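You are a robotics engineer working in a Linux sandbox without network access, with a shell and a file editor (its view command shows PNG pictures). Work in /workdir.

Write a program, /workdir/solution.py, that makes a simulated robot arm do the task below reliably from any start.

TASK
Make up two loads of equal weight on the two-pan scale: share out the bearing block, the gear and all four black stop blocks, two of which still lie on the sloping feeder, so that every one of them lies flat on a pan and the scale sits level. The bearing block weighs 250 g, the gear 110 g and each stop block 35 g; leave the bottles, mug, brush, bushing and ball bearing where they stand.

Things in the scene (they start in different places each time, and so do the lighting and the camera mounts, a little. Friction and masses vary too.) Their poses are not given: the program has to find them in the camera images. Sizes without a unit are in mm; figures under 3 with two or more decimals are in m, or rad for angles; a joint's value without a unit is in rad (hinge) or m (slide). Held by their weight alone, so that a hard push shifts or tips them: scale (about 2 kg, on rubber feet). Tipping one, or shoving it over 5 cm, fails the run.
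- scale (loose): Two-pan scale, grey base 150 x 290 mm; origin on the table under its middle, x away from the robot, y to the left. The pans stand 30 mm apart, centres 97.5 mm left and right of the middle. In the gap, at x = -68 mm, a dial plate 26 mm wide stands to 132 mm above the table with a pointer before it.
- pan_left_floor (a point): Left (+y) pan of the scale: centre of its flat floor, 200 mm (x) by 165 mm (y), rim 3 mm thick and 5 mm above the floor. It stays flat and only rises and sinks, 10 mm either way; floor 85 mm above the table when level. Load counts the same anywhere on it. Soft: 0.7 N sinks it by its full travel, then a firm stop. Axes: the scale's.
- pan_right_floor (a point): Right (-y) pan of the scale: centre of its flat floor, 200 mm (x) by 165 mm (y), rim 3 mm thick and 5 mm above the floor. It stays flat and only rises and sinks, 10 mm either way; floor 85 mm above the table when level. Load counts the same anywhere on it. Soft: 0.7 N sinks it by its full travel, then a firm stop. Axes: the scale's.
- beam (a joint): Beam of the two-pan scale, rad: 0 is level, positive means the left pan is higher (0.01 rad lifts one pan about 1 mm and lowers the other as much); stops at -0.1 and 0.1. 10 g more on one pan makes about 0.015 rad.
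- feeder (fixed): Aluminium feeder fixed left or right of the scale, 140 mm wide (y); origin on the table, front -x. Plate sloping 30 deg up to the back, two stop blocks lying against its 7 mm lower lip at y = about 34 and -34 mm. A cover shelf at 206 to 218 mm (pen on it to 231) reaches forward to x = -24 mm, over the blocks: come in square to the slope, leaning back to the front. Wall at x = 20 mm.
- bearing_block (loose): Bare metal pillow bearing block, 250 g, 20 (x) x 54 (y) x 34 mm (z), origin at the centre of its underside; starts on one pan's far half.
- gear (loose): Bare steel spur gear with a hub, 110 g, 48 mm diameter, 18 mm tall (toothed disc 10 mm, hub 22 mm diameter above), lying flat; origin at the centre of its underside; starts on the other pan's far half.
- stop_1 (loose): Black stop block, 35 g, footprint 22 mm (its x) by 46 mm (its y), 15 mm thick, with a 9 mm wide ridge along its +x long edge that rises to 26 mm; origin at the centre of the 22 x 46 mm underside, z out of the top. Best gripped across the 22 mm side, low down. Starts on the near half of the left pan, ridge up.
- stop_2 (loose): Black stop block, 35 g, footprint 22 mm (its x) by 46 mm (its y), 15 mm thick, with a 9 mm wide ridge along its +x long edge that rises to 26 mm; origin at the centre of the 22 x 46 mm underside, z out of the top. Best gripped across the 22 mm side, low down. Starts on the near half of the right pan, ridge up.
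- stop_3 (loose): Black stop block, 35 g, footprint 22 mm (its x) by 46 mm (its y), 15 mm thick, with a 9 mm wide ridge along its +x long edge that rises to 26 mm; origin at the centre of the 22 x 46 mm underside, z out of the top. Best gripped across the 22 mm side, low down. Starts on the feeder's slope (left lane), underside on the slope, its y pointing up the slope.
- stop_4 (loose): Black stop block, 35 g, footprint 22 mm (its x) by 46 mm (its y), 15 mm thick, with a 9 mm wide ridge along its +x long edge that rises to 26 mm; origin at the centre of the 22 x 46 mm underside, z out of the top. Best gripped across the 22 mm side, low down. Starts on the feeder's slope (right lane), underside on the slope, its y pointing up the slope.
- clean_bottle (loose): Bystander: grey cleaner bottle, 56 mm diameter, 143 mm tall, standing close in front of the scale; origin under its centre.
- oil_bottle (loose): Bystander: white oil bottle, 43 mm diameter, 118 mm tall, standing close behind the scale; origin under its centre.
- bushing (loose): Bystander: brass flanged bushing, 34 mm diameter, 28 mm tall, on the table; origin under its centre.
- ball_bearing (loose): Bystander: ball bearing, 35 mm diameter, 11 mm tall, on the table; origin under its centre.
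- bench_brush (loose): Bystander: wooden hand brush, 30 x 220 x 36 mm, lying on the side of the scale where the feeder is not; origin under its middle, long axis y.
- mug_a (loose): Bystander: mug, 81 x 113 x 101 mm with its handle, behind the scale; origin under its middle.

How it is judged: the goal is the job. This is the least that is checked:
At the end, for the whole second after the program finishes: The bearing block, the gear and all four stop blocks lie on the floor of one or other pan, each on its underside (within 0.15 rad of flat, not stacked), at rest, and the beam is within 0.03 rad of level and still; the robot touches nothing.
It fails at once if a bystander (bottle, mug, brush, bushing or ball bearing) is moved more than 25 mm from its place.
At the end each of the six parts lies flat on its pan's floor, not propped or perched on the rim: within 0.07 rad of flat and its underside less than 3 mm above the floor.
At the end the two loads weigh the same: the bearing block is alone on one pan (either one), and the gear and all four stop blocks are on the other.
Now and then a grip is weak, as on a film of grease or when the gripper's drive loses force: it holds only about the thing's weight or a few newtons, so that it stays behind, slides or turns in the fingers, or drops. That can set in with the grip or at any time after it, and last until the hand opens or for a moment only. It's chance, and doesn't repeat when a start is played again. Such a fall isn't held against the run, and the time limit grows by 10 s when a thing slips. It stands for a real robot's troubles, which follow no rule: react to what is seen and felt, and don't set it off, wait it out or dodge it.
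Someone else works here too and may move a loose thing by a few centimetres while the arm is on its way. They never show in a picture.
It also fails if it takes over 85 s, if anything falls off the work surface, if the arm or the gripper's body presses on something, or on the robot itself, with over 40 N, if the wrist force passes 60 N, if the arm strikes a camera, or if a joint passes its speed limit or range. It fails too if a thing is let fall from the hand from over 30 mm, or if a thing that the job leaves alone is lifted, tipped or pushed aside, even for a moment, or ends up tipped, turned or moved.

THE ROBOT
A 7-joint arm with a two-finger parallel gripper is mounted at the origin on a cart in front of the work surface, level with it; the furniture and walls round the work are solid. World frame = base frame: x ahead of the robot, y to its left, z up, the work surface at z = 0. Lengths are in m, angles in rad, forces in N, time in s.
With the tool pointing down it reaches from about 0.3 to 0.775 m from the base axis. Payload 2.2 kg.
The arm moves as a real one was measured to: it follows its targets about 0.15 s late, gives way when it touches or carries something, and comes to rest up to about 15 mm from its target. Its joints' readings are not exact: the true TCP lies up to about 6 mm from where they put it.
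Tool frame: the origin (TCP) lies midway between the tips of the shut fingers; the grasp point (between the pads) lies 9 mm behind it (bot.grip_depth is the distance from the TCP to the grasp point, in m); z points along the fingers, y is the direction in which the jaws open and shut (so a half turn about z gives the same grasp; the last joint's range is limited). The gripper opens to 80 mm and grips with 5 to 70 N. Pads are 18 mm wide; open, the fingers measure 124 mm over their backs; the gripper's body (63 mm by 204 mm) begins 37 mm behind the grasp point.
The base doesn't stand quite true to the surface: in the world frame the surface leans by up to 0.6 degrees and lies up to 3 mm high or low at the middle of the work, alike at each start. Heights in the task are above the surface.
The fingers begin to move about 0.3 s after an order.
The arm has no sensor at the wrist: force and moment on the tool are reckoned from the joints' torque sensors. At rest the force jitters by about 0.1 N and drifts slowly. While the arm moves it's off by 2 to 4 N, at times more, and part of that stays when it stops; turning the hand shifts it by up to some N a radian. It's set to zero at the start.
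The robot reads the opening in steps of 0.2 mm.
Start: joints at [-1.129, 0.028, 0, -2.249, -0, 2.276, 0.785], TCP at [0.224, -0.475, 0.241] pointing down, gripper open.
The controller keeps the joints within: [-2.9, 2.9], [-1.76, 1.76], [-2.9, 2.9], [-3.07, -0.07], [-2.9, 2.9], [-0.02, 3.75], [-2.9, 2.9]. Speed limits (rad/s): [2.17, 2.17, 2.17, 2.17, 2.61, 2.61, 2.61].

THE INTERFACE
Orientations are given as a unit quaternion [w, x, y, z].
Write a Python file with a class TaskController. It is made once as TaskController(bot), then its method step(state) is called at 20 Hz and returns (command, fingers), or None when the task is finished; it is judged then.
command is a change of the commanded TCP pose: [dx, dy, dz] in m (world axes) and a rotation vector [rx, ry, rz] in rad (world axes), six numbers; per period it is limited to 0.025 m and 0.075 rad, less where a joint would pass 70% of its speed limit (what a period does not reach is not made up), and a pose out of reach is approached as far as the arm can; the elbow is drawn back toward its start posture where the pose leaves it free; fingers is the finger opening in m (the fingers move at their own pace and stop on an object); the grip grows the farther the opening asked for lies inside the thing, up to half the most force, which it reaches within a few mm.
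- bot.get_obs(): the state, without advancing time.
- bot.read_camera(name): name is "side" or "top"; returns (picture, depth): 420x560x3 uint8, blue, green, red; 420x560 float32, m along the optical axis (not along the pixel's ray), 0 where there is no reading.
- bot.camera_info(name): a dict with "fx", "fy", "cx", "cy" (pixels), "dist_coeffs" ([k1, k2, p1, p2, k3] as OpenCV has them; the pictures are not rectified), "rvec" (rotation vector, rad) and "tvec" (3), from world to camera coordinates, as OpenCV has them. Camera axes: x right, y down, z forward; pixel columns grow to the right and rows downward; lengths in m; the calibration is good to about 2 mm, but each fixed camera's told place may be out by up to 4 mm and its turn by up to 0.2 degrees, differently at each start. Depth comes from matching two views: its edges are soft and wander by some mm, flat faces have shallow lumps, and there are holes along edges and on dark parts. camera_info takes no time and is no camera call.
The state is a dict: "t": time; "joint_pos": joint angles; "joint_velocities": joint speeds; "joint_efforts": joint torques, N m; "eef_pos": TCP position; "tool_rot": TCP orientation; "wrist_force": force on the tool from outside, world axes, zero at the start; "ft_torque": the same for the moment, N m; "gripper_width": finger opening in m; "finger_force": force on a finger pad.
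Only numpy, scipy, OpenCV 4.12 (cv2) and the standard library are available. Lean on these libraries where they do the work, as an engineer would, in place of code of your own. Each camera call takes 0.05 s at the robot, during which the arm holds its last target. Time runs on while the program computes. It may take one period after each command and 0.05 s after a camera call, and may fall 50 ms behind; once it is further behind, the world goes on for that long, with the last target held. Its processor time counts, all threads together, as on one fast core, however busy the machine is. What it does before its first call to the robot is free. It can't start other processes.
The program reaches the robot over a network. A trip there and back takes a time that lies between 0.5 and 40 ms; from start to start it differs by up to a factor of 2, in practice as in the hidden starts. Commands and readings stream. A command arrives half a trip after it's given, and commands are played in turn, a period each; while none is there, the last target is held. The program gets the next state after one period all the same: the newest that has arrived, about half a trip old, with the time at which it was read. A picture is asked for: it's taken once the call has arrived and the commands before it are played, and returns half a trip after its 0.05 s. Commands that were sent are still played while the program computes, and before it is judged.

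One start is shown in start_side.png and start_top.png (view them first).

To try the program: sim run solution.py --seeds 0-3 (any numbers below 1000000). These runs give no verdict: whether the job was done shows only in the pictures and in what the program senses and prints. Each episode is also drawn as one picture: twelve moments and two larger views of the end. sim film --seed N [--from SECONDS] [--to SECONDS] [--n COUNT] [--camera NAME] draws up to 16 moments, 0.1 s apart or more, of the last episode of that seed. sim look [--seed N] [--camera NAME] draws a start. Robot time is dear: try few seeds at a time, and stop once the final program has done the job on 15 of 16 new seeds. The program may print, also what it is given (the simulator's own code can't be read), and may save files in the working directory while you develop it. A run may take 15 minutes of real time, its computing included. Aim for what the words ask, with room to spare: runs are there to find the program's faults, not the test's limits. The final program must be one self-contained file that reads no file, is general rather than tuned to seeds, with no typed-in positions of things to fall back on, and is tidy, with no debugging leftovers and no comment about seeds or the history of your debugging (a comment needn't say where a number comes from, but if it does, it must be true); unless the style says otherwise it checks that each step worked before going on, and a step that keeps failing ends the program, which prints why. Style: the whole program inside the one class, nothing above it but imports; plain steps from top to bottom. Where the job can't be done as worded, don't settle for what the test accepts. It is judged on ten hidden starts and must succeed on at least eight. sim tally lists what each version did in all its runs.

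View /workdir/start_side.png

View /workdir/start_top.png

```bash
cd /workdir; ls -la; sim --help; nproc; python3 -c "import scipy,cv2,numpy;print(scipy.__version__,cv2.__version__,numpy.__version__)"; python3 -c "import matplotlib"
```

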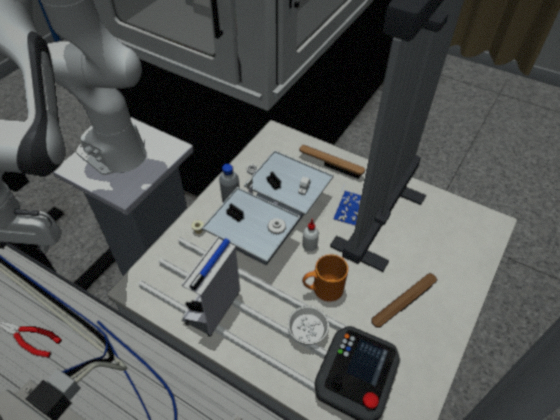

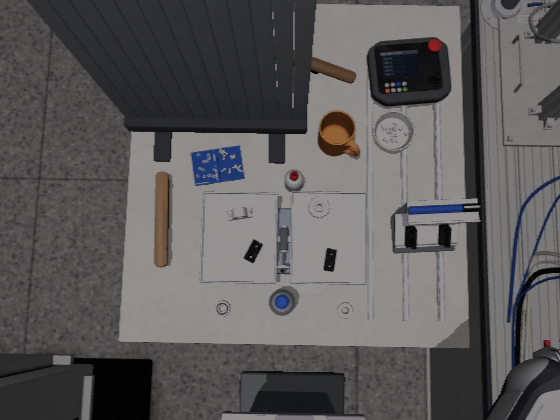

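```text
total 680
drwxr-xr-x  3 agent agent   4096 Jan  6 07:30 .
drwxr-xr-x 23 root  root    4096 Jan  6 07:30 ..
drwxr-xr-x  2 agent agent   4096 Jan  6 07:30 pics
-rw-r--r--  1 agent agent 391188 Jan  1  1970 start_side.png
-rw-r--r--  1 agent agent 287931 Jan  1  1970 start_top.png
usage: sim [-h] {run,look,film,tally} ...

positional arguments:
  {run,look,film,tally}

options:
  -h, --help            show this help message and exit
4
1.16.1 4.12.0 2.3.5
Traceback (most recent call last):
  File "<string>", line 1, in <module>
    import matplotlib
ModuleNotFoundError: No module named 'matplotlib'
```

```bash
cd /workdir; for c in run look film tally; do sim $c --help; done; ls pics; sim look --seed 1; sim look --seed 2 --camera top; ls pics
```

```text
usage: sim run [-h] [--seeds SEEDS] [--film] program

positional arguments:
  program

options:
  -h, --help     show this help message and exit
  --seeds SEEDS
  --film
usage: sim look [-h] [--seed SEED] [--camera CAMERA]

options:
  -h, --help       show this help message and exit
  --seed SEED
  --camera CAMERA
usage: sim film [-h] [--seed SEED] [--from START] [--to STOP] [--n N]
                [--camera CAMERA]

options:
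  -h, --help       show this help message and exit
  --seed SEED
  --from START
  --to STOP
  --n N
  --camera CAMERA
usage: sim tally [-h] [program]

positional arguments:
  program

options:
  -h, --help  show this help message and exit
picture: /workdir/pics/look_1.png
picture: /workdir/pics/look_2.png
look_1.png
look_2.png
```

```bash
cd /workdir; mkdir -p data; cat > cap.py <<'E'
import numpy as np, pickle, os, time
class TaskController:
    def __init__(s,bot):
        s.bot=bot
    def step(s,st):
        b=s.bot
        d={'st':st}
        for c in('top','side'):
            d[c]=[b.read_camera(c) for i in range(5)]
            d[c+'_info']=b.camera_info(c)
        n=len(os.listdir('/workdir/data'))
        pickle.dump(d,open('/workdir/data/c%d.pkl'%n,'wb'))
        print(n,st,b.grip_depth,d['top_info'],d['side_info'],b.get_obs()['t'],[a for a in dir(b) if a[0]!='_'])
        return None
E
sim run cap.py --seeds 0-7; ls data pics
```

View /workdir/pics/look_1.png

```text
seed 0: ran (2.02 s)
  peaks (forces smoothed over 0.04 s; joint_speed as a share of its limit): {'wrist_N': 0.04, 'joint_speed': 0.0}
  printed:
    2 {'t': 0.0, 'joint_pos': array([-1.12911522e+00,  3.06994717e-02,  1.29454817e-04, -2.24818346e+00,
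           -2.01258781e-07,  2.27627151e+00,  7.85429104e-01]), 'joint_velocities': array([-0.00389778, -0.00172283, -0.00310462,  0.00016441,  0.00213983,
            0.00588315,  0.00076179]), 'joint_efforts': array([-4.63676699e-02, -2.95787797e+01, -1.29508674e-02,  2.13628075e+01,
            4.78904321e-01,  2.39120044e+00, -4.28718523e-02]), 'eef_pos': array([ 0.22444982, -0.47452894,  0.23981086]), 'tool_rot': array([-7.00134487e-04,  8.44850725e-01, -5.35000512e-01, -1.10213108e-03]), 'wrist_force': array([0., 0., 0.]), 'ft_torque': array([-0.00330283, -0.00213639, -0.00496798]), 'finger_force': 0.0, 'gripper_width': 0.08056} 0.0088 {'fx': 601.5739333726865, 'fy': 601.5739333726865, 'cx': 285.94034015847, 'cy': 216.54535962023218, 'dist_coeffs': array([-0.00108661,  0.        ,  0.        ,  0.        ,  0.        ]), 'rvec': array([ 2.15048607, -2.14269867,  0.14224661]), 'tvec': array([0.02693361, 0.58877848, 1.30915219])} {'fx': 493.7431078576381, 'fy': 493.7431078576381, 'cx': 277.30132544265524, 'cy': 216.90050620212153, 'dist_coeffs': array([0.05078317, 0.        , 0.        , 0.        , 0.        ]), 'rvec': array([ 2.36665807,  0.64153896, -0.25133415]), 'tvec': array([-0.48504574, -0.16222471,  1.55381306])} 0.7167 ['IKError', 'camera_info', 'get_obs', 'grip_depth', 'read_camera']
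seed 1: ran (1.98 s)
  peaks (forces smoothed over 0.04 s; joint_speed as a share of its limit): {'wrist_N': 0.04, 'joint_speed': 0.0}
  printed:
    0 {'t': 0.0, 'joint_pos': array([-1.12909664e+00,  3.07164933e-02,  1.03552575e-04, -2.24820195e+00,
            5.04549549e-06,  2.27632064e+00,  7.85392392e-01]), 'joint_velocities': array([-0.0033331 , -0.00028874,  0.00426272,  0.00350503,  0.00262456,
            0.00295202,  0.0018681 ]), 'joint_efforts': array([-4.57003753e-02, -2.95738144e+01, -1.05638639e-02,  2.13687181e+01,
            4.83327353e-01,  2.39310747e+00, -4.29495956e-02]), 'eef_pos': array([ 0.22444752, -0.47453189,  0.23979822]), 'tool_rot': array([-6.97866242e-04,  8.44857684e-01, -5.34989539e-01, -1.09550794e-03]), 'wrist_force': array([0., 0., 0.]), 'ft_torque': array([ 0.00490246, -0.01121659,  0.00331854]), 'finger_force': 0.0, 'gripper_width': 0.08056} 0.0088 {'fx': 601.5739333726865, 'fy': 601.5739333726865, 'cx': 285.94034015847, 'cy': 216.54535962023218, 'dist_coeffs': array([-0.00108661,  0.        ,  0.        ,  0.        ,  0.        ]), 'rvec': array([ 2.1410168 , -2.18297678,  0.12168962]), 'tvec': array([0.02001079, 0.55765872, 1.32026836])} {'fx': 493.7431078576381, 'fy': 493.7431078576381, 'cx': 277.30132544265524, 'cy': 216.90050620212153, 'dist_coeffs': array([0.05078317, 0.        , 0.        , 0.        , 0.        ]), 'rvec': array([ 2.37576073,  0.6869549 , -0.25189674]), 'tvec': array([-0.47353955, -0.19676724,  1.57832757])} 0.675 ['IKError', 'camera_info', 'get_obs', 'grip_depth', 'read_camera']
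seed 2: ran (2.06 s)
  peaks (forces smoothed over 0.04 s; joint_speed as a share of its limit): {'wrist_N': 0.04, 'joint_speed': 0.0}
  printed:
    3 {'t': 0.0, 'joint_pos': array([-1.12907164e+00,  3.07171290e-02,  1.15498228e-04, -2.24818519e+00,
           -1.51619066e-05,  2.27633554e+00,  7.85404770e-01]), 'joint_velocities': array([ 0.00237094,  0.00125197,  0.00240759, -0.00265077,  0.00214786,
            0.00098168,  0.00067444]), 'joint_efforts': array([-4.64572460e-02, -2.95783720e+01, -1.79849061e-02,  2.13627533e+01,
            4.80264620e-01,  2.39153743e+00, -4.82426156e-02]), 'eef_pos': array([ 0.22446736, -0.47453359,  0.23980644]), 'tool_rot': array([-6.83205321e-04,  8.44867781e-01, -5.34973630e-01, -1.08643294e-03]), 'wrist_force': array([0., 0., 0.]), 'ft_torque': array([ 0.00123467,  0.00644134, -0.00350819]), 'finger_force': 0.0, 'gripper_width': 0.08056} 0.0088 {'fx': 601.5739333726865, 'fy': 601.5739333726865, 'cx': 285.94034015847, 'cy': 216.54535962023218, 'dist_coeffs': array([-0.00108661,  0.        ,  0.        ,  0.        ,  0.        ]), 'rvec': array([ 2.11409569, -2.17826209,  0.13009017]), 'tvec': array([0.03354995, 0.57161289, 1.33725513])} {'fx': 493.7431078576381, 'fy': 493.7431078576381, 'cx': 277.30132544265524, 'cy': 216.90050620212153, 'dist_coeffs': array([0.05078317, 0.        , 0.        , 0.        , 0.        ]), 'rvec': array([ 2.35979957,  0.63081747, -0.24504635]), 'tvec': array([-0.5172544 , -0.14469706,  1.57230686])} 0.75 ['IKError', 'camera_info', 'get_obs', 'grip_depth', 'read_camera']
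seed 3: ran (1.97 s)
  peaks (forces smoothed over 0.04 s; joint_speed as a share of its limit): {'wrist_N': 0.04, 'joint_speed': 0.0}
  printed:
    1 {'t': 0.0, 'joint_pos': array([-1.12908966e+00,  3.07137871e-02,  9.69472369e-05, -2.24818730e+00,
            3.00433071e-05,  2.27631085e+00,  7.85410627e-01]), 'joint_velocities': array([ 0.00035527,  0.00201409, -0.00066861, -0.00175169,  0.00027702,
           -0.00232868,  0.00017086]), 'joint_efforts': array([-4.14161662e-02, -2.95762517e+01, -1.53925746e-02,  2.13582188e+01,
            4.80135531e-01,  2.39441942e+00, -4.19133150e-02]), 'eef_pos': array([ 0.2244519 , -0.4745343 ,  0.23980513]), 'tool_rot': array([-7.03776873e-04,  8.44848570e-01, -5.35003940e-01, -1.08728837e-03]), 'wrist_force': array([0., 0., 0.]), 'ft_torque': array([-0.0032628 , -0.00453588, -0.00693615]), 'finger_force': 0.0, 'gripper_width': 0.08056} 0.0088 {'fx': 601.5739333726865, 'fy': 601.5739333726865, 'cx': 285.94034015847, 'cy': 216.54535962023218, 'dist_coeffs': array([-0.00108661,  0.        ,  0.        ,  0.        ,  0.        ]), 'rvec': array([ 2.13841073, -2.16715908,  0.11688802]), 'tvec': array([0.0255009 , 0.57021006, 1.3376937 ])} {'fx': 493.7431078576381, 'fy': 493.7431078576381, 'cx': 277.30132544265524, 'cy': 216.90050620212153, 'dist_coeffs': array([0.05078317, 0.        , 0.        , 0.        , 0.        ]), 'rvec': array([ 2.36461644,  0.65883239, -0.21579067]), 'tvec': array([-0.51034957, -0.17743301,  1.55569408])} 0.6583 ['IKError', 'camera_info', 'get_obs', 'grip_depth', 'read_camera']
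seed 4: ran (2.01 s)
  peaks (forces smoothed over 0.04 s; joint_speed as a share of its limit): {'wrist_N': 0.04, 'joint_speed': 0.0}
  printed:
    4 {'t': 0.0, 'joint_pos': array([-1.12909227e+00,  3.07172753e-02,  1.10253419e-04, -2.24817241e+00,
            8.91989635e-06,  2.27630959e+00,  7.85370322e-01]), 'joint_velocities': array([-0.00115271, -0.00183836, -0.00167936,  0.00107513,  0.00175804,
           -0.00075264,  0.00016085]), 'joint_efforts': array([-4.46753597e-02, -2.95823905e+01, -1.72070586e-02,  2.13636639e+01,
            4.77876752e-01,  2.39807415e+00, -4.94454603e-02]), 'eef_pos': array([ 0.22445724, -0.47453781,  0.23980963]), 'tool_rot': array([-6.94468233e-04,  8.44865887e-01, -5.34976606e-01, -1.08718254e-03]), 'wrist_force': array([0., 0., 0.]), 'ft_torque': array([ 0.01288332, -0.00925334,  0.01383521]), 'finger_force': 0.0, 'gripper_width': 0.08056} 0.0088 {'fx': 601.5739333726865, 'fy': 601.5739333726865, 'cx': 285.94034015847, 'cy': 216.54535962023218, 'dist_coeffs': array([-0.00108661,  0.        ,  0.        ,  0.        ,  0.        ]), 'rvec': array([ 2.11366264, -2.18164031,  0.14964182]), 'tvec': array([0.02496064, 0.59380058, 1.30218647])} {'fx': 493.7431078576381, 'fy': 493.7431078576381, 'cx': 277.30132544265524, 'cy': 216.90050620212153, 'dist_coeffs': array([0.05078317, 0.        , 0.        , 0.        , 0.        ]), 'rvec': array([ 2.36533469,  0.69528997, -0.22585796]), 'tvec': array([-0.48966628, -0.1914412 ,  1.56650883])} 0.7 ['IKError', 'camera_info', 'get_obs', 'grip_depth', 'read_camera']
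seed 5: ran (2.09 s)
  peaks (forces smoothed over 0.04 s; joint_speed as a share of its limit): {'wrist_N': 0.04, 'joint_speed': 0.0}
  printed:
    5 {'t': 0.0, 'joint_pos': array([-1.12908826e+00,  3.06975811e-02,  1.05423937e-04, -2.24821563e+00,
            1.24482073e-05,  2.27628625e+00,  7.85364696e-01]), 'joint_velocities': array([-0.00193027, -0.00354655,  0.0012677 ,  0.00010421,  0.00197914,
           -0.00484941, -0.00207802]), 'joint_efforts': array([-4.26043431e-02, -2.95835965e+01, -1.26562771e-02,  2.13559333e+01,
            4.76980751e-01,  2.39030430e+00, -4.08455860e-02]), 'eef_pos': array([ 0.22444827, -0.47451898,  0.23979922]), 'tool_rot': array([-7.08076794e-04,  8.44866534e-01, -5.34975528e-01, -1.10629793e-03]), 'wrist_force': array([0., 0., 0.]), 'ft_torque': array([-0.00108879,  0.00291434,  0.00467172]), 'finger_force': 0.0, 'gripper_width': 0.08056} 0.0088 {'fx': 601.5739333726865, 'fy': 601.5739333726865, 'cx': 285.94034015847, 'cy': 216.54535962023218, 'dist_coeffs': array([-0.00108661,  0.        ,  0.        ,  0.        ,  0.        ]), 'rvec': array([ 2.12277574, -2.16329493,  0.15037867]), 'tvec': array([0.024397  , 0.57924737, 1.3319501 ])} {'fx': 493.7431078576381, 'fy': 493.7431078576381, 'cx': 277.30132544265524, 'cy': 216.90050620212153, 'dist_coeffs': array([0.05078317, 0.        , 0.        , 0.        , 0.        ]), 'rvec': array([ 2.34743647,  0.64803922, -0.25906997]), 'tvec': array([-0.4983328 , -0.14827371,  1.57775097])} 0.7833 ['IKError', 'camera_info', 'get_obs', 'grip_depth', 'read_camera']
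seed 6: ran (2.0 s)
  peaks (forces smoothed over 0.04 s; joint_speed as a share of its limit): {'wrist_N': 0.04, 'joint_speed': 0.0}
  printed:
    6 {'t': 0.0, 'joint_pos': array([-1.12911689e+00,  3.06945304e-02,  1.04753077e-04, -2.24819527e+00,
           -2.13344168e-05,  2.27633234e+00,  7.85396832e-01]), 'joint_velocities': array([ 0.00021833, -0.00214066, -0.00113883,  0.00136076,  0.00106297,
           -0.00098857,  0.00052654]), 'joint_efforts': array([-4.04645393e-02, -2.95740717e+01, -1.27389648e-02,  2.13636982e+01,
            4.74786708e-01,  2.39408258e+00, -4.64162753e-02]), 'eef_pos': array([ 0.224439  , -0.47454402,  0.23981366]), 'tool_rot': array([-6.78625380e-04,  8.44856007e-01, -5.34992236e-01, -1.08382121e-03]), 'wrist_force': array([0., 0., 0.]), 'ft_torque': array([0.00566794, 0.00206262, 0.00262883]), 'finger_force': 0.0, 'gripper_width': 0.08056} 0.0088 {'fx': 601.5739333726865, 'fy': 601.5739333726865, 'cx': 285.94034015847, 'cy': 216.54535962023218, 'dist_coeffs': array([-0.00108661,  0.        ,  0.        ,  0.        ,  0.        ]), 'rvec': array([ 2.1716826 , -2.12396838,  0.12715055]), 'tvec': array([-0.00509673,  0.56781233,  1.33884597])} {'fx': 493.7431078576381, 'fy': 493.7431078576381, 'cx': 277.30132544265524, 'cy': 216.90050620212153, 'dist_coeffs': array([0.05078317, 0.        , 0.        , 0.        , 0.        ]), 'rvec': array([ 2.36453718,  0.64023717, -0.22792653]), 'tvec': array([-0.51070545, -0.15727343,  1.5675153 ])} 0.6917 ['IKError', 'camera_info', 'get_obs', 'grip_depth', 'read_camera']
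seed 7: ran (2.06 s)
  peaks (forces smoothed over 0.04 s; joint_speed as a share of its limit): {'wrist_N': 0.04, 'joint_speed': 0.0}
  printed:
    7 {'t': 0.0, 'joint_pos': array([-1.12911008e+00,  3.07179087e-02,  1.00795651e-04, -2.24822276e+00,
            9.06962262e-06,  2.27629226e+00,  7.85395856e-01]), 'joint_velocities': array([ 0.00013857,  0.0002154 ,  0.00326236, -0.00204867,  0.0017    ,
            0.0015316 , -0.00128521]), 'joint_efforts': array([-3.61793548e-02, -2.95818150e+01, -2.09970348e-02,  2.13682931e+01,
            4.77511675e-01,  2.38586223e+00, -4.25069128e-02]), 'eef_pos': array([ 0.22443389, -0.47452194,  0.23978599]), 'tool_rot': array([-7.12666361e-04,  8.44851699e-01, -5.34998928e-01, -1.11608351e-03]), 'wrist_force': array([0., 0., 0.]), 'ft_torque': array([-0.0069187 ,  0.00463335,  0.01255204]), 'finger_force': 0.0, 'gripper_width': 0.08056} 0.0088 {'fx': 601.5739333726865, 'fy': 601.5739333726865, 'cx': 285.94034015847, 'cy': 216.54535962023218, 'dist_coeffs': array([-0.00108661,  0.        ,  0.        ,  0.        ,  0.        ]), 'rvec': array([ 2.15134737, -2.18489744,  0.14948316]), 'tvec': array([0.00188563, 0.56665188, 1.31336417])} {'fx': 493.7431078576381, 'fy': 493.7431078576381, 'cx': 277.30132544265524, 'cy': 216.90050620212153, 'dist_coeffs': array([0.05078317, 0.        , 0.        , 0.        , 0.        ]), 'rvec': array([ 2.33989992,  0.66697707, -0.2302969 ]), 'tvec': array([-0.48761575, -0.1704153 ,  1.55813105])} 0.75 ['IKError', 'camera_info', 'get_obs', 'grip_depth', 'read_camera']
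8 run
data:
c0.pkl
c1.pkl
c2.pkl
c3.pkl
c4.pkl
c5.pkl
c6.pkl
c7.pkl

pics:
look_1.png
look_2.png
```

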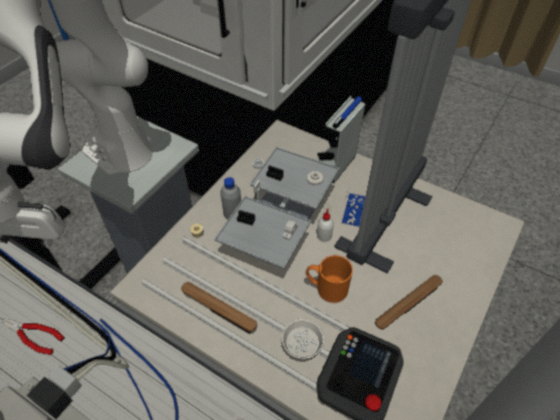

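```bash
cd /workdir; cat > lib.py <<'E'
import numpy as np,cv2,pickle
def load(n): return pickle.load(open(f'data/c{n}.pkl','rb'))
def cloud(info,dep):
    K=np.array([[info['fx'],0,info['cx']],[0,info['fy'],info['cy']],[0,0,1]])
    u,v=np.meshgrid(np.arange(560.),np.arange(420.))
    n=cv2.undistortPoints(np.stack([u,v],-1).reshape(-1,1,2),K,info['dist_coeffs']).reshape(420,560,2)
    r=np.dstack([n,np.ones((420,560))]);R=cv2.Rodrigues(info['rvec'])[0]
    return (r*dep[...,None]-info['tvec'])@R
E
cat > v1.py <<'E'
from lib import *
rows=[]
for n in range(8):
    d=load(n)
    im=np.mean([x[0] for x in d['top']],0).astype(np.uint8)
    D=np.array([x[1] for x in d['top']]);dep=D.sum(0)/np.maximum((D>0).sum(0),1)
    P=cloud(d['top_info'],dep)
    h=cv2.applyColorMap(np.clip((P[...,2]-0.06)/0.08*255,0,255).astype(np.uint8),cv2.COLORMAP_TURBO);h[dep==0]=255
    c=lambda a:cv2.resize(a[160:330,80:500],None,fx=2.3,fy=2.3,interpolation=cv2.INTER_NEAREST)
    rows.append(np.hstack([c(im),c(h)]))
    if n==0:
        for k in('top','side'):print(-cv2.Rodrigues(d[k+'_info']['rvec'])[0].T@d[k+'_info']['tvec'])
cv2.imwrite('pics/a.png',np.vstack(rows[:4]));cv2.imwrite('pics/b.png',np.vstack(rows[4:]))
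E
python3 v1.py
```

View /workdir/pics/a.png

View /workdir/pics/b.png

```text
[0.40430433 0.00875433 1.37511948]
[ 1.02093359 -0.71606636  1.09499705]
```

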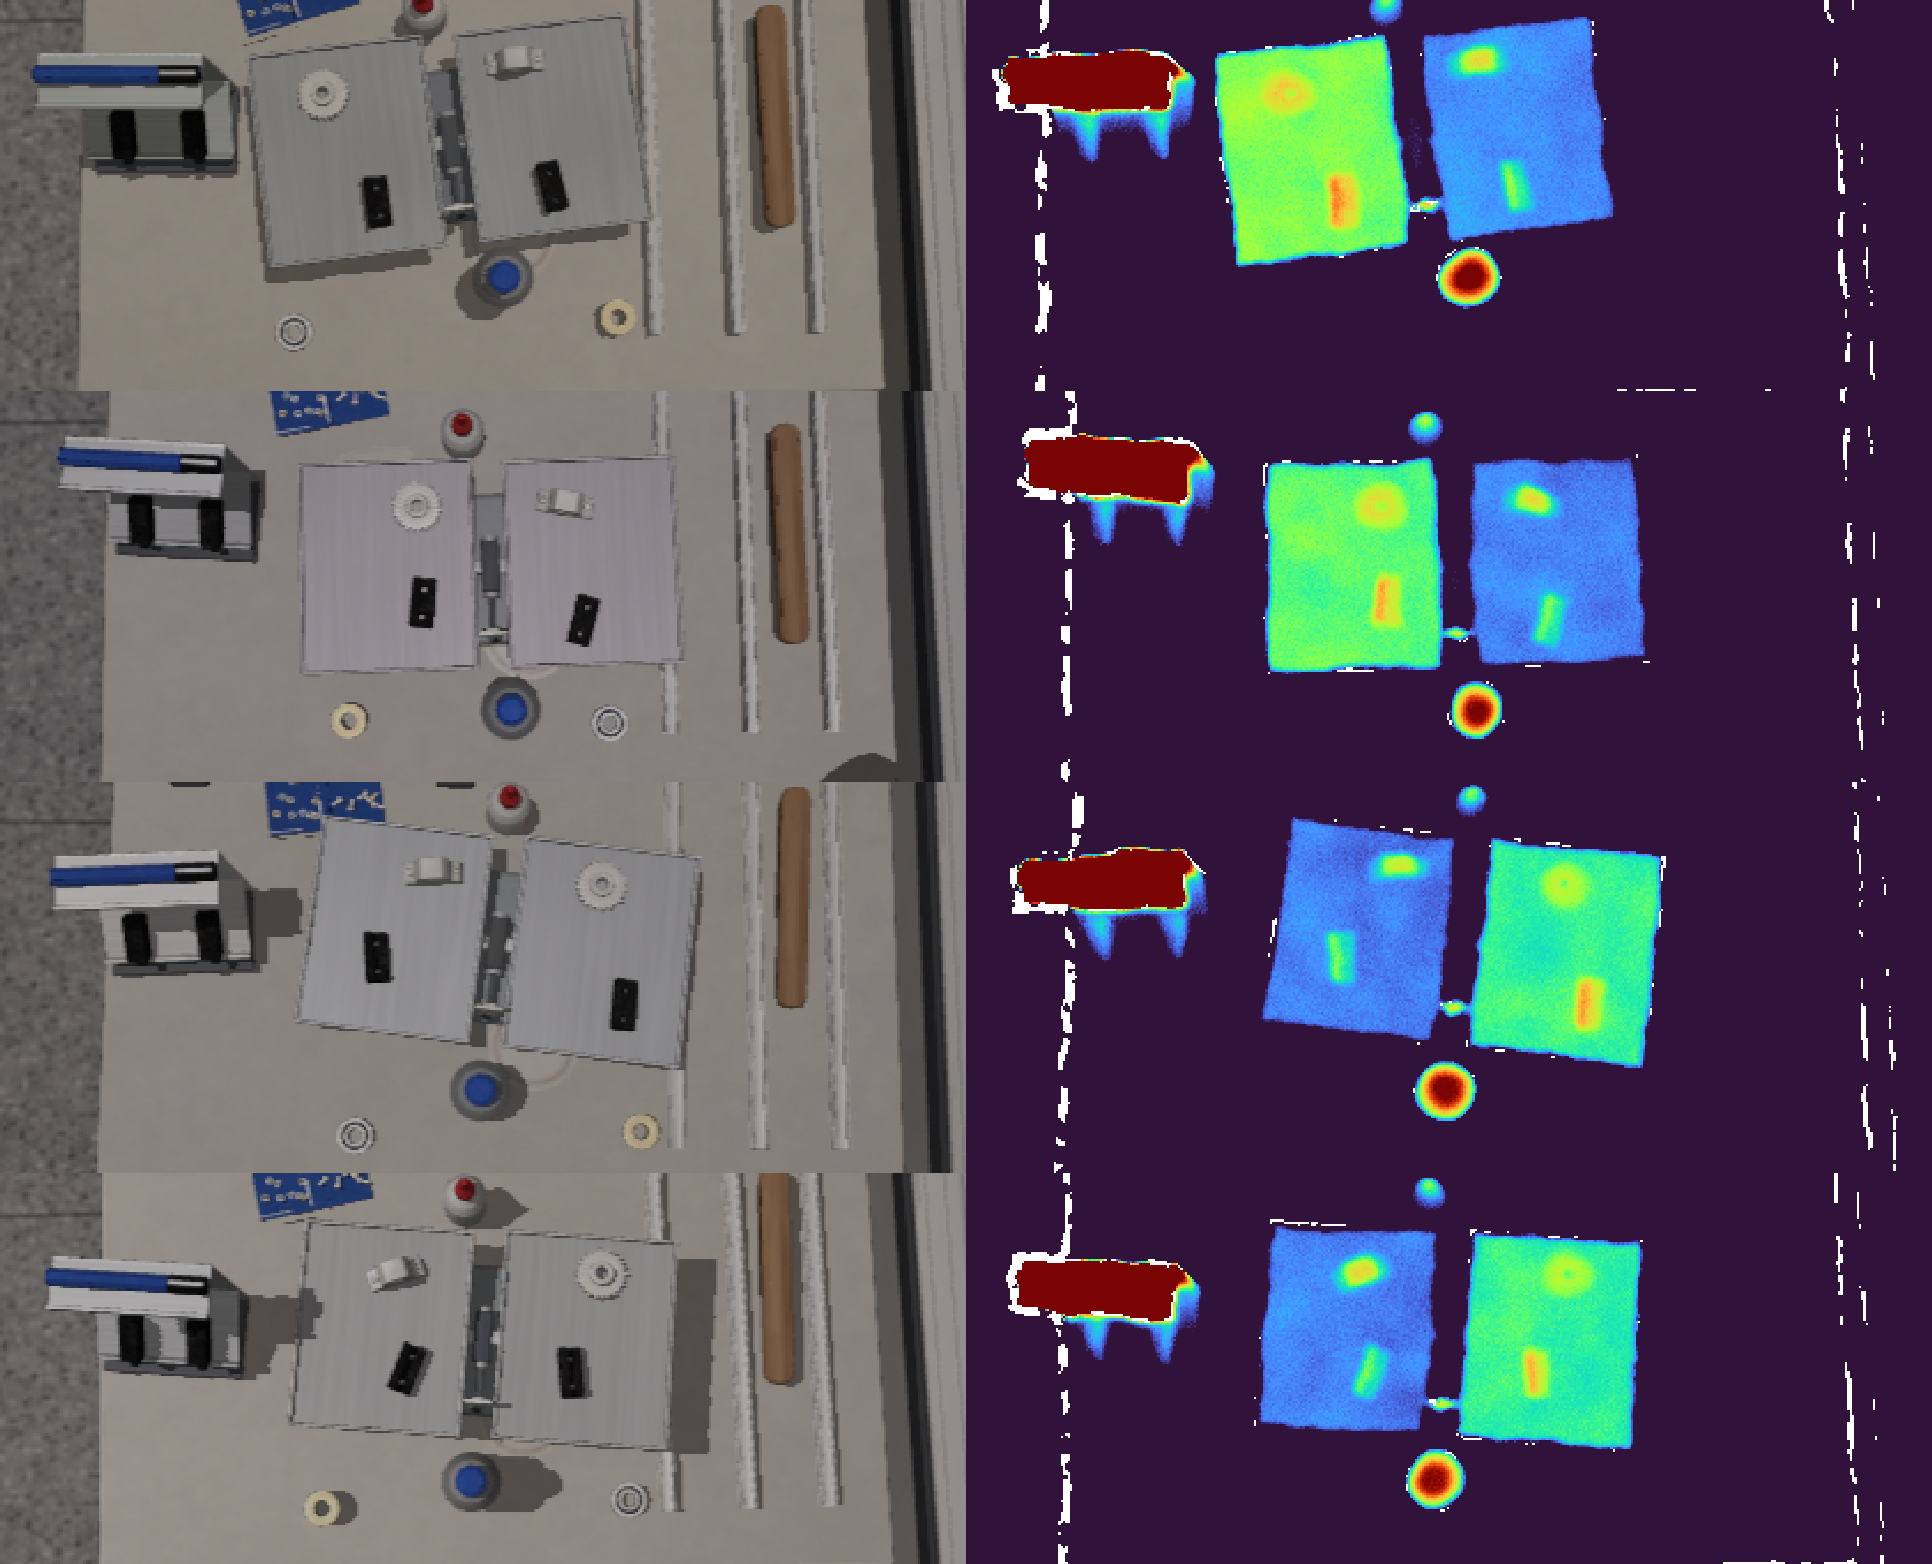

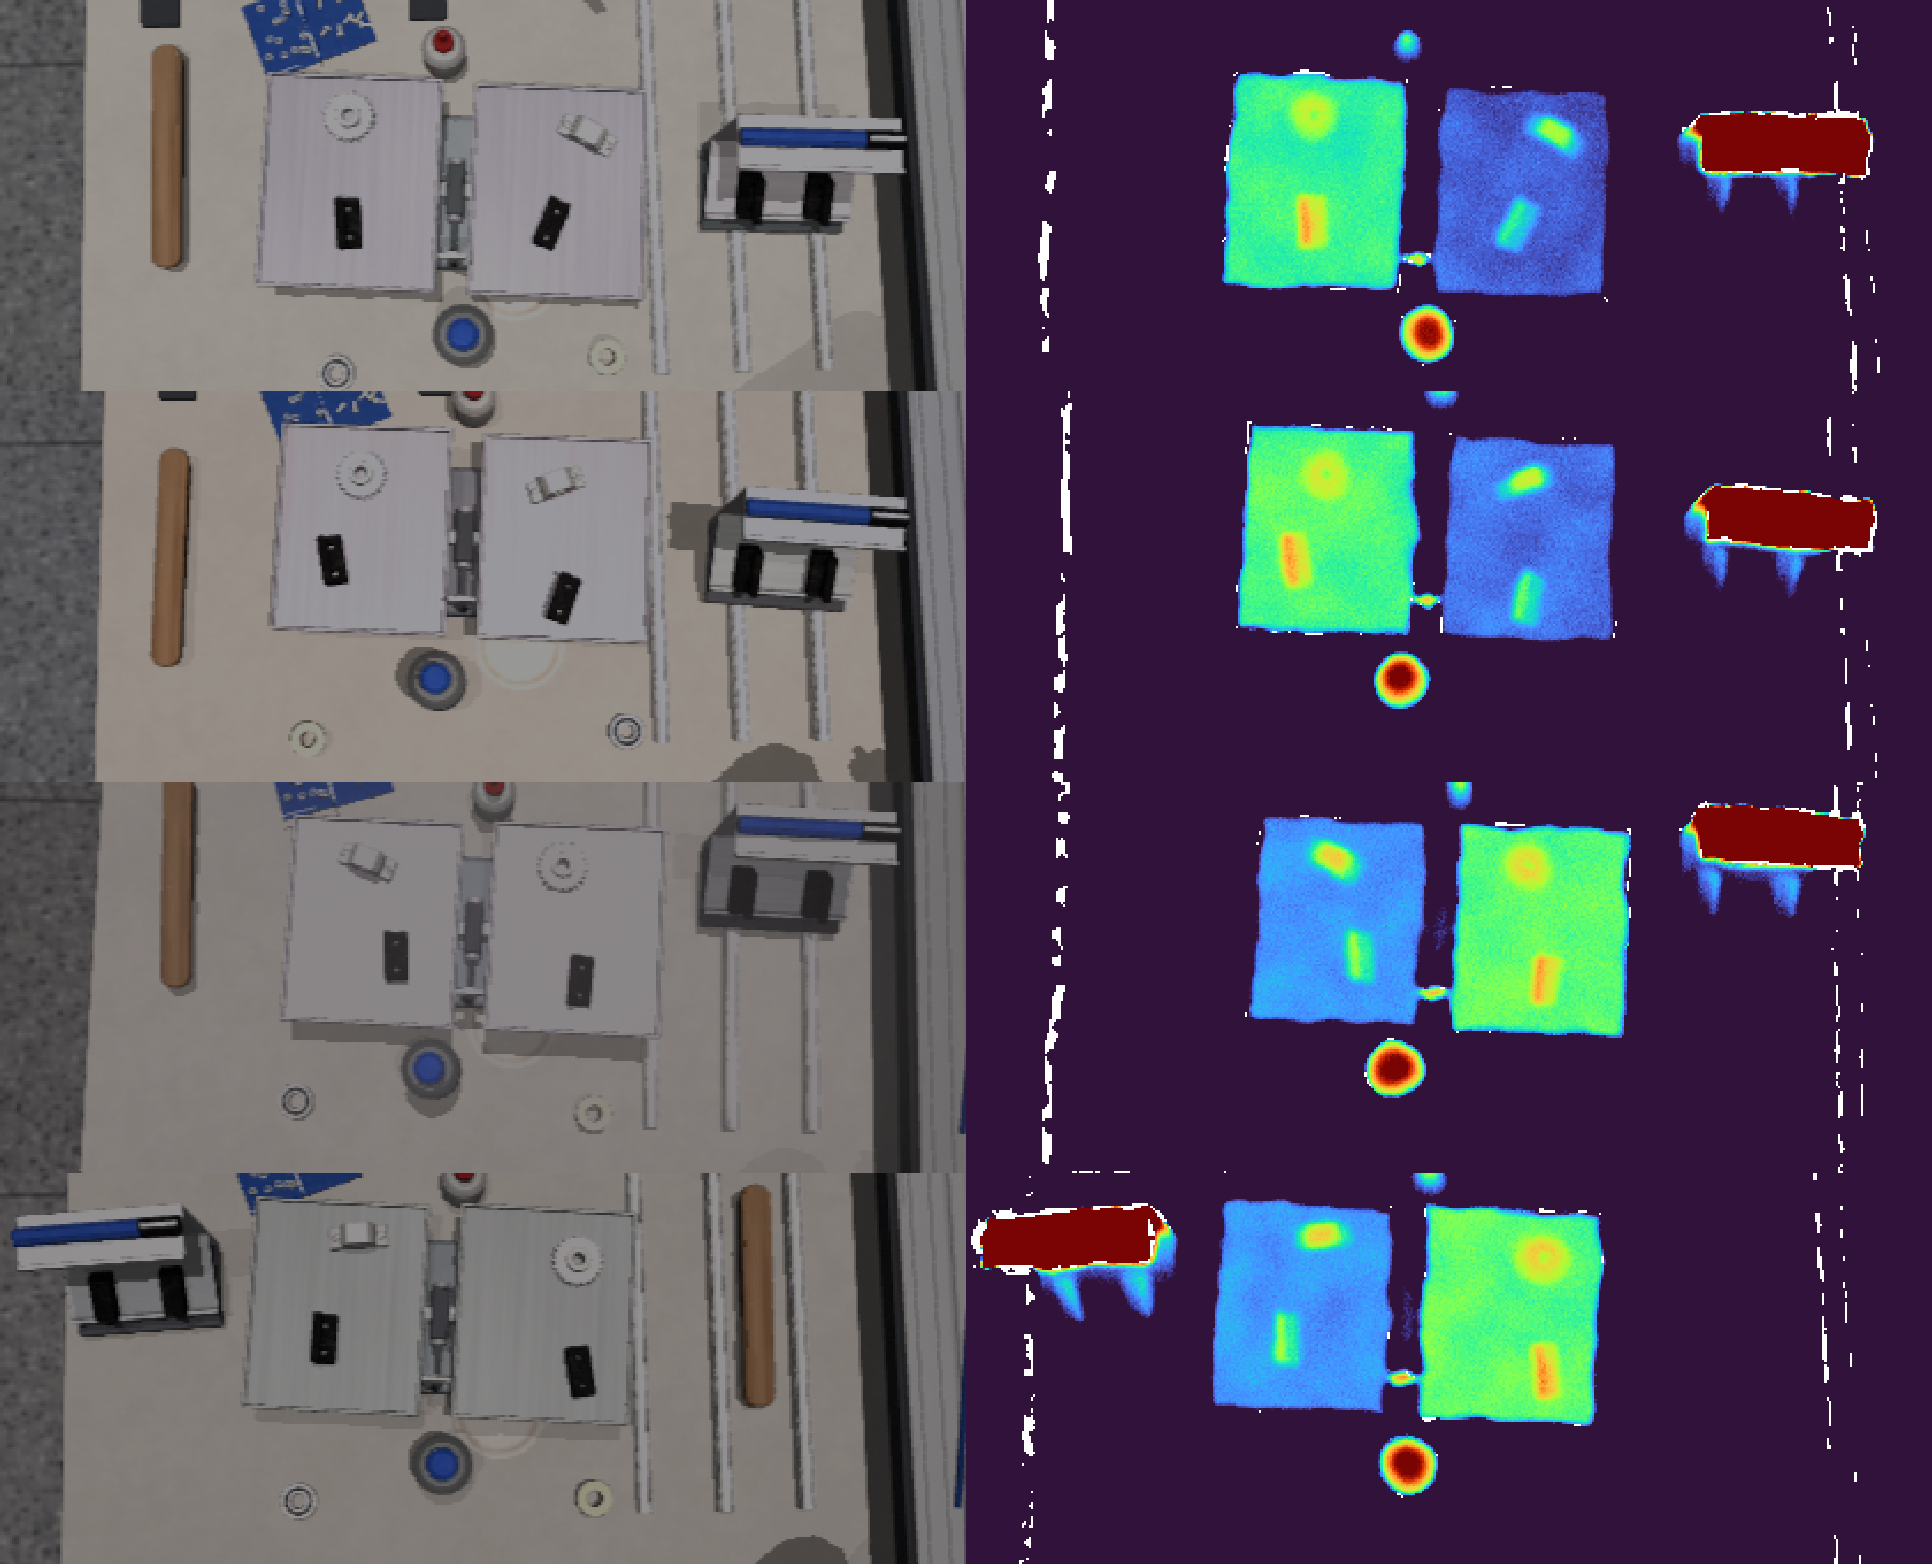

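```bash
cd /workdir; cat > v2.py <<'E'
from lib import *
def scat(P,C,a,b,ra,rb,s=2500):
    W=int((ra[1]-ra[0])*s);H=int((rb[1]-rb[0])*s)
    im=np.full((H,W,3),(90,60,30),np.uint8)
    for v in np.arange(-1,1,.02):
        cv2.line(im,(int((v-ra[0])*s),0),(int((v-ra[0])*s),H),(120,90,60));cv2.line(im,(0,int((rb[1]-v)*s)),(W,int((rb[1]-v)*s)),(120,90,60))
        cv2.putText(im,'%d'%round(v*1000),(int((v-ra[0])*s),H-3),0,.35,(0,255,255));cv2.putText(im,'%d'%round(v*1000),(0,int((rb[1]-v)*s)),0,.35,(0,255,255))
    for p,c in zip(P,C): cv2.circle(im,(int((p[a]-ra[0])*s),int((rb[1]-p[b])*s)),2,tuple(map(int,c)),-1)
    return im
if __name__=='__main__':
  rows=[]
  for n in (0,5):
    d=load(n);Ps=[];Cs=[]
    for k in('top','side'):
        im=np.mean([x[0] for x in d[k]],0).astype(np.uint8)
        D=np.array([x[1] for x in d[k]]);dep=D.sum(0)/np.maximum((D>0).sum(0),1)
        P=cloud(d[k+'_info'],dep);Ps.append(P[dep>0]);Cs.append(im[dep>0])
    P,C=Ps[0],Cs[0];m=(P[:,0]>.3)&(P[:,0]<.75)&(P[:,2]>-.01)&(abs(P[:,1])<.45)
    P,C=P[m],C[m];o=np.argsort(P[:,2]);P,C=P[o],C[o]
    sg=1 if n==0 else -1
    m=sg*P[:,1]>.24
    a=scat(P[m],C[m],0,2,(.35,.7),(-.02,.25),2000)
    m=P[:,0]<.62
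    b=scat(P[m],C[m],1,2,(-.15,.45) if sg>0 else (-.45,.15),(-.02,.25),2000)
    rows.append(np.hstack([a,b[:,:1199]]))
  cv2.imwrite('pics/a.png',np.vstack(rows))
  rows=[]
  for n in (0,5,6,3):
    d=load(n);im=np.mean([x[0] for x in d['side']],0).astype(np.uint8)
    rows.append(cv2.resize(im[90:340,150:400],None,fx=3.6,fy=3.6,interpolation=cv2.INTER_CUBIC))
  cv2.imwrite('pics/b.png',np.vstack([np.hstack(rows[:2]),np.hstack(rows[2:])]))
E
python3 v2.py
```

View /workdir/pics/a.png

View /workdir/pics/b.png

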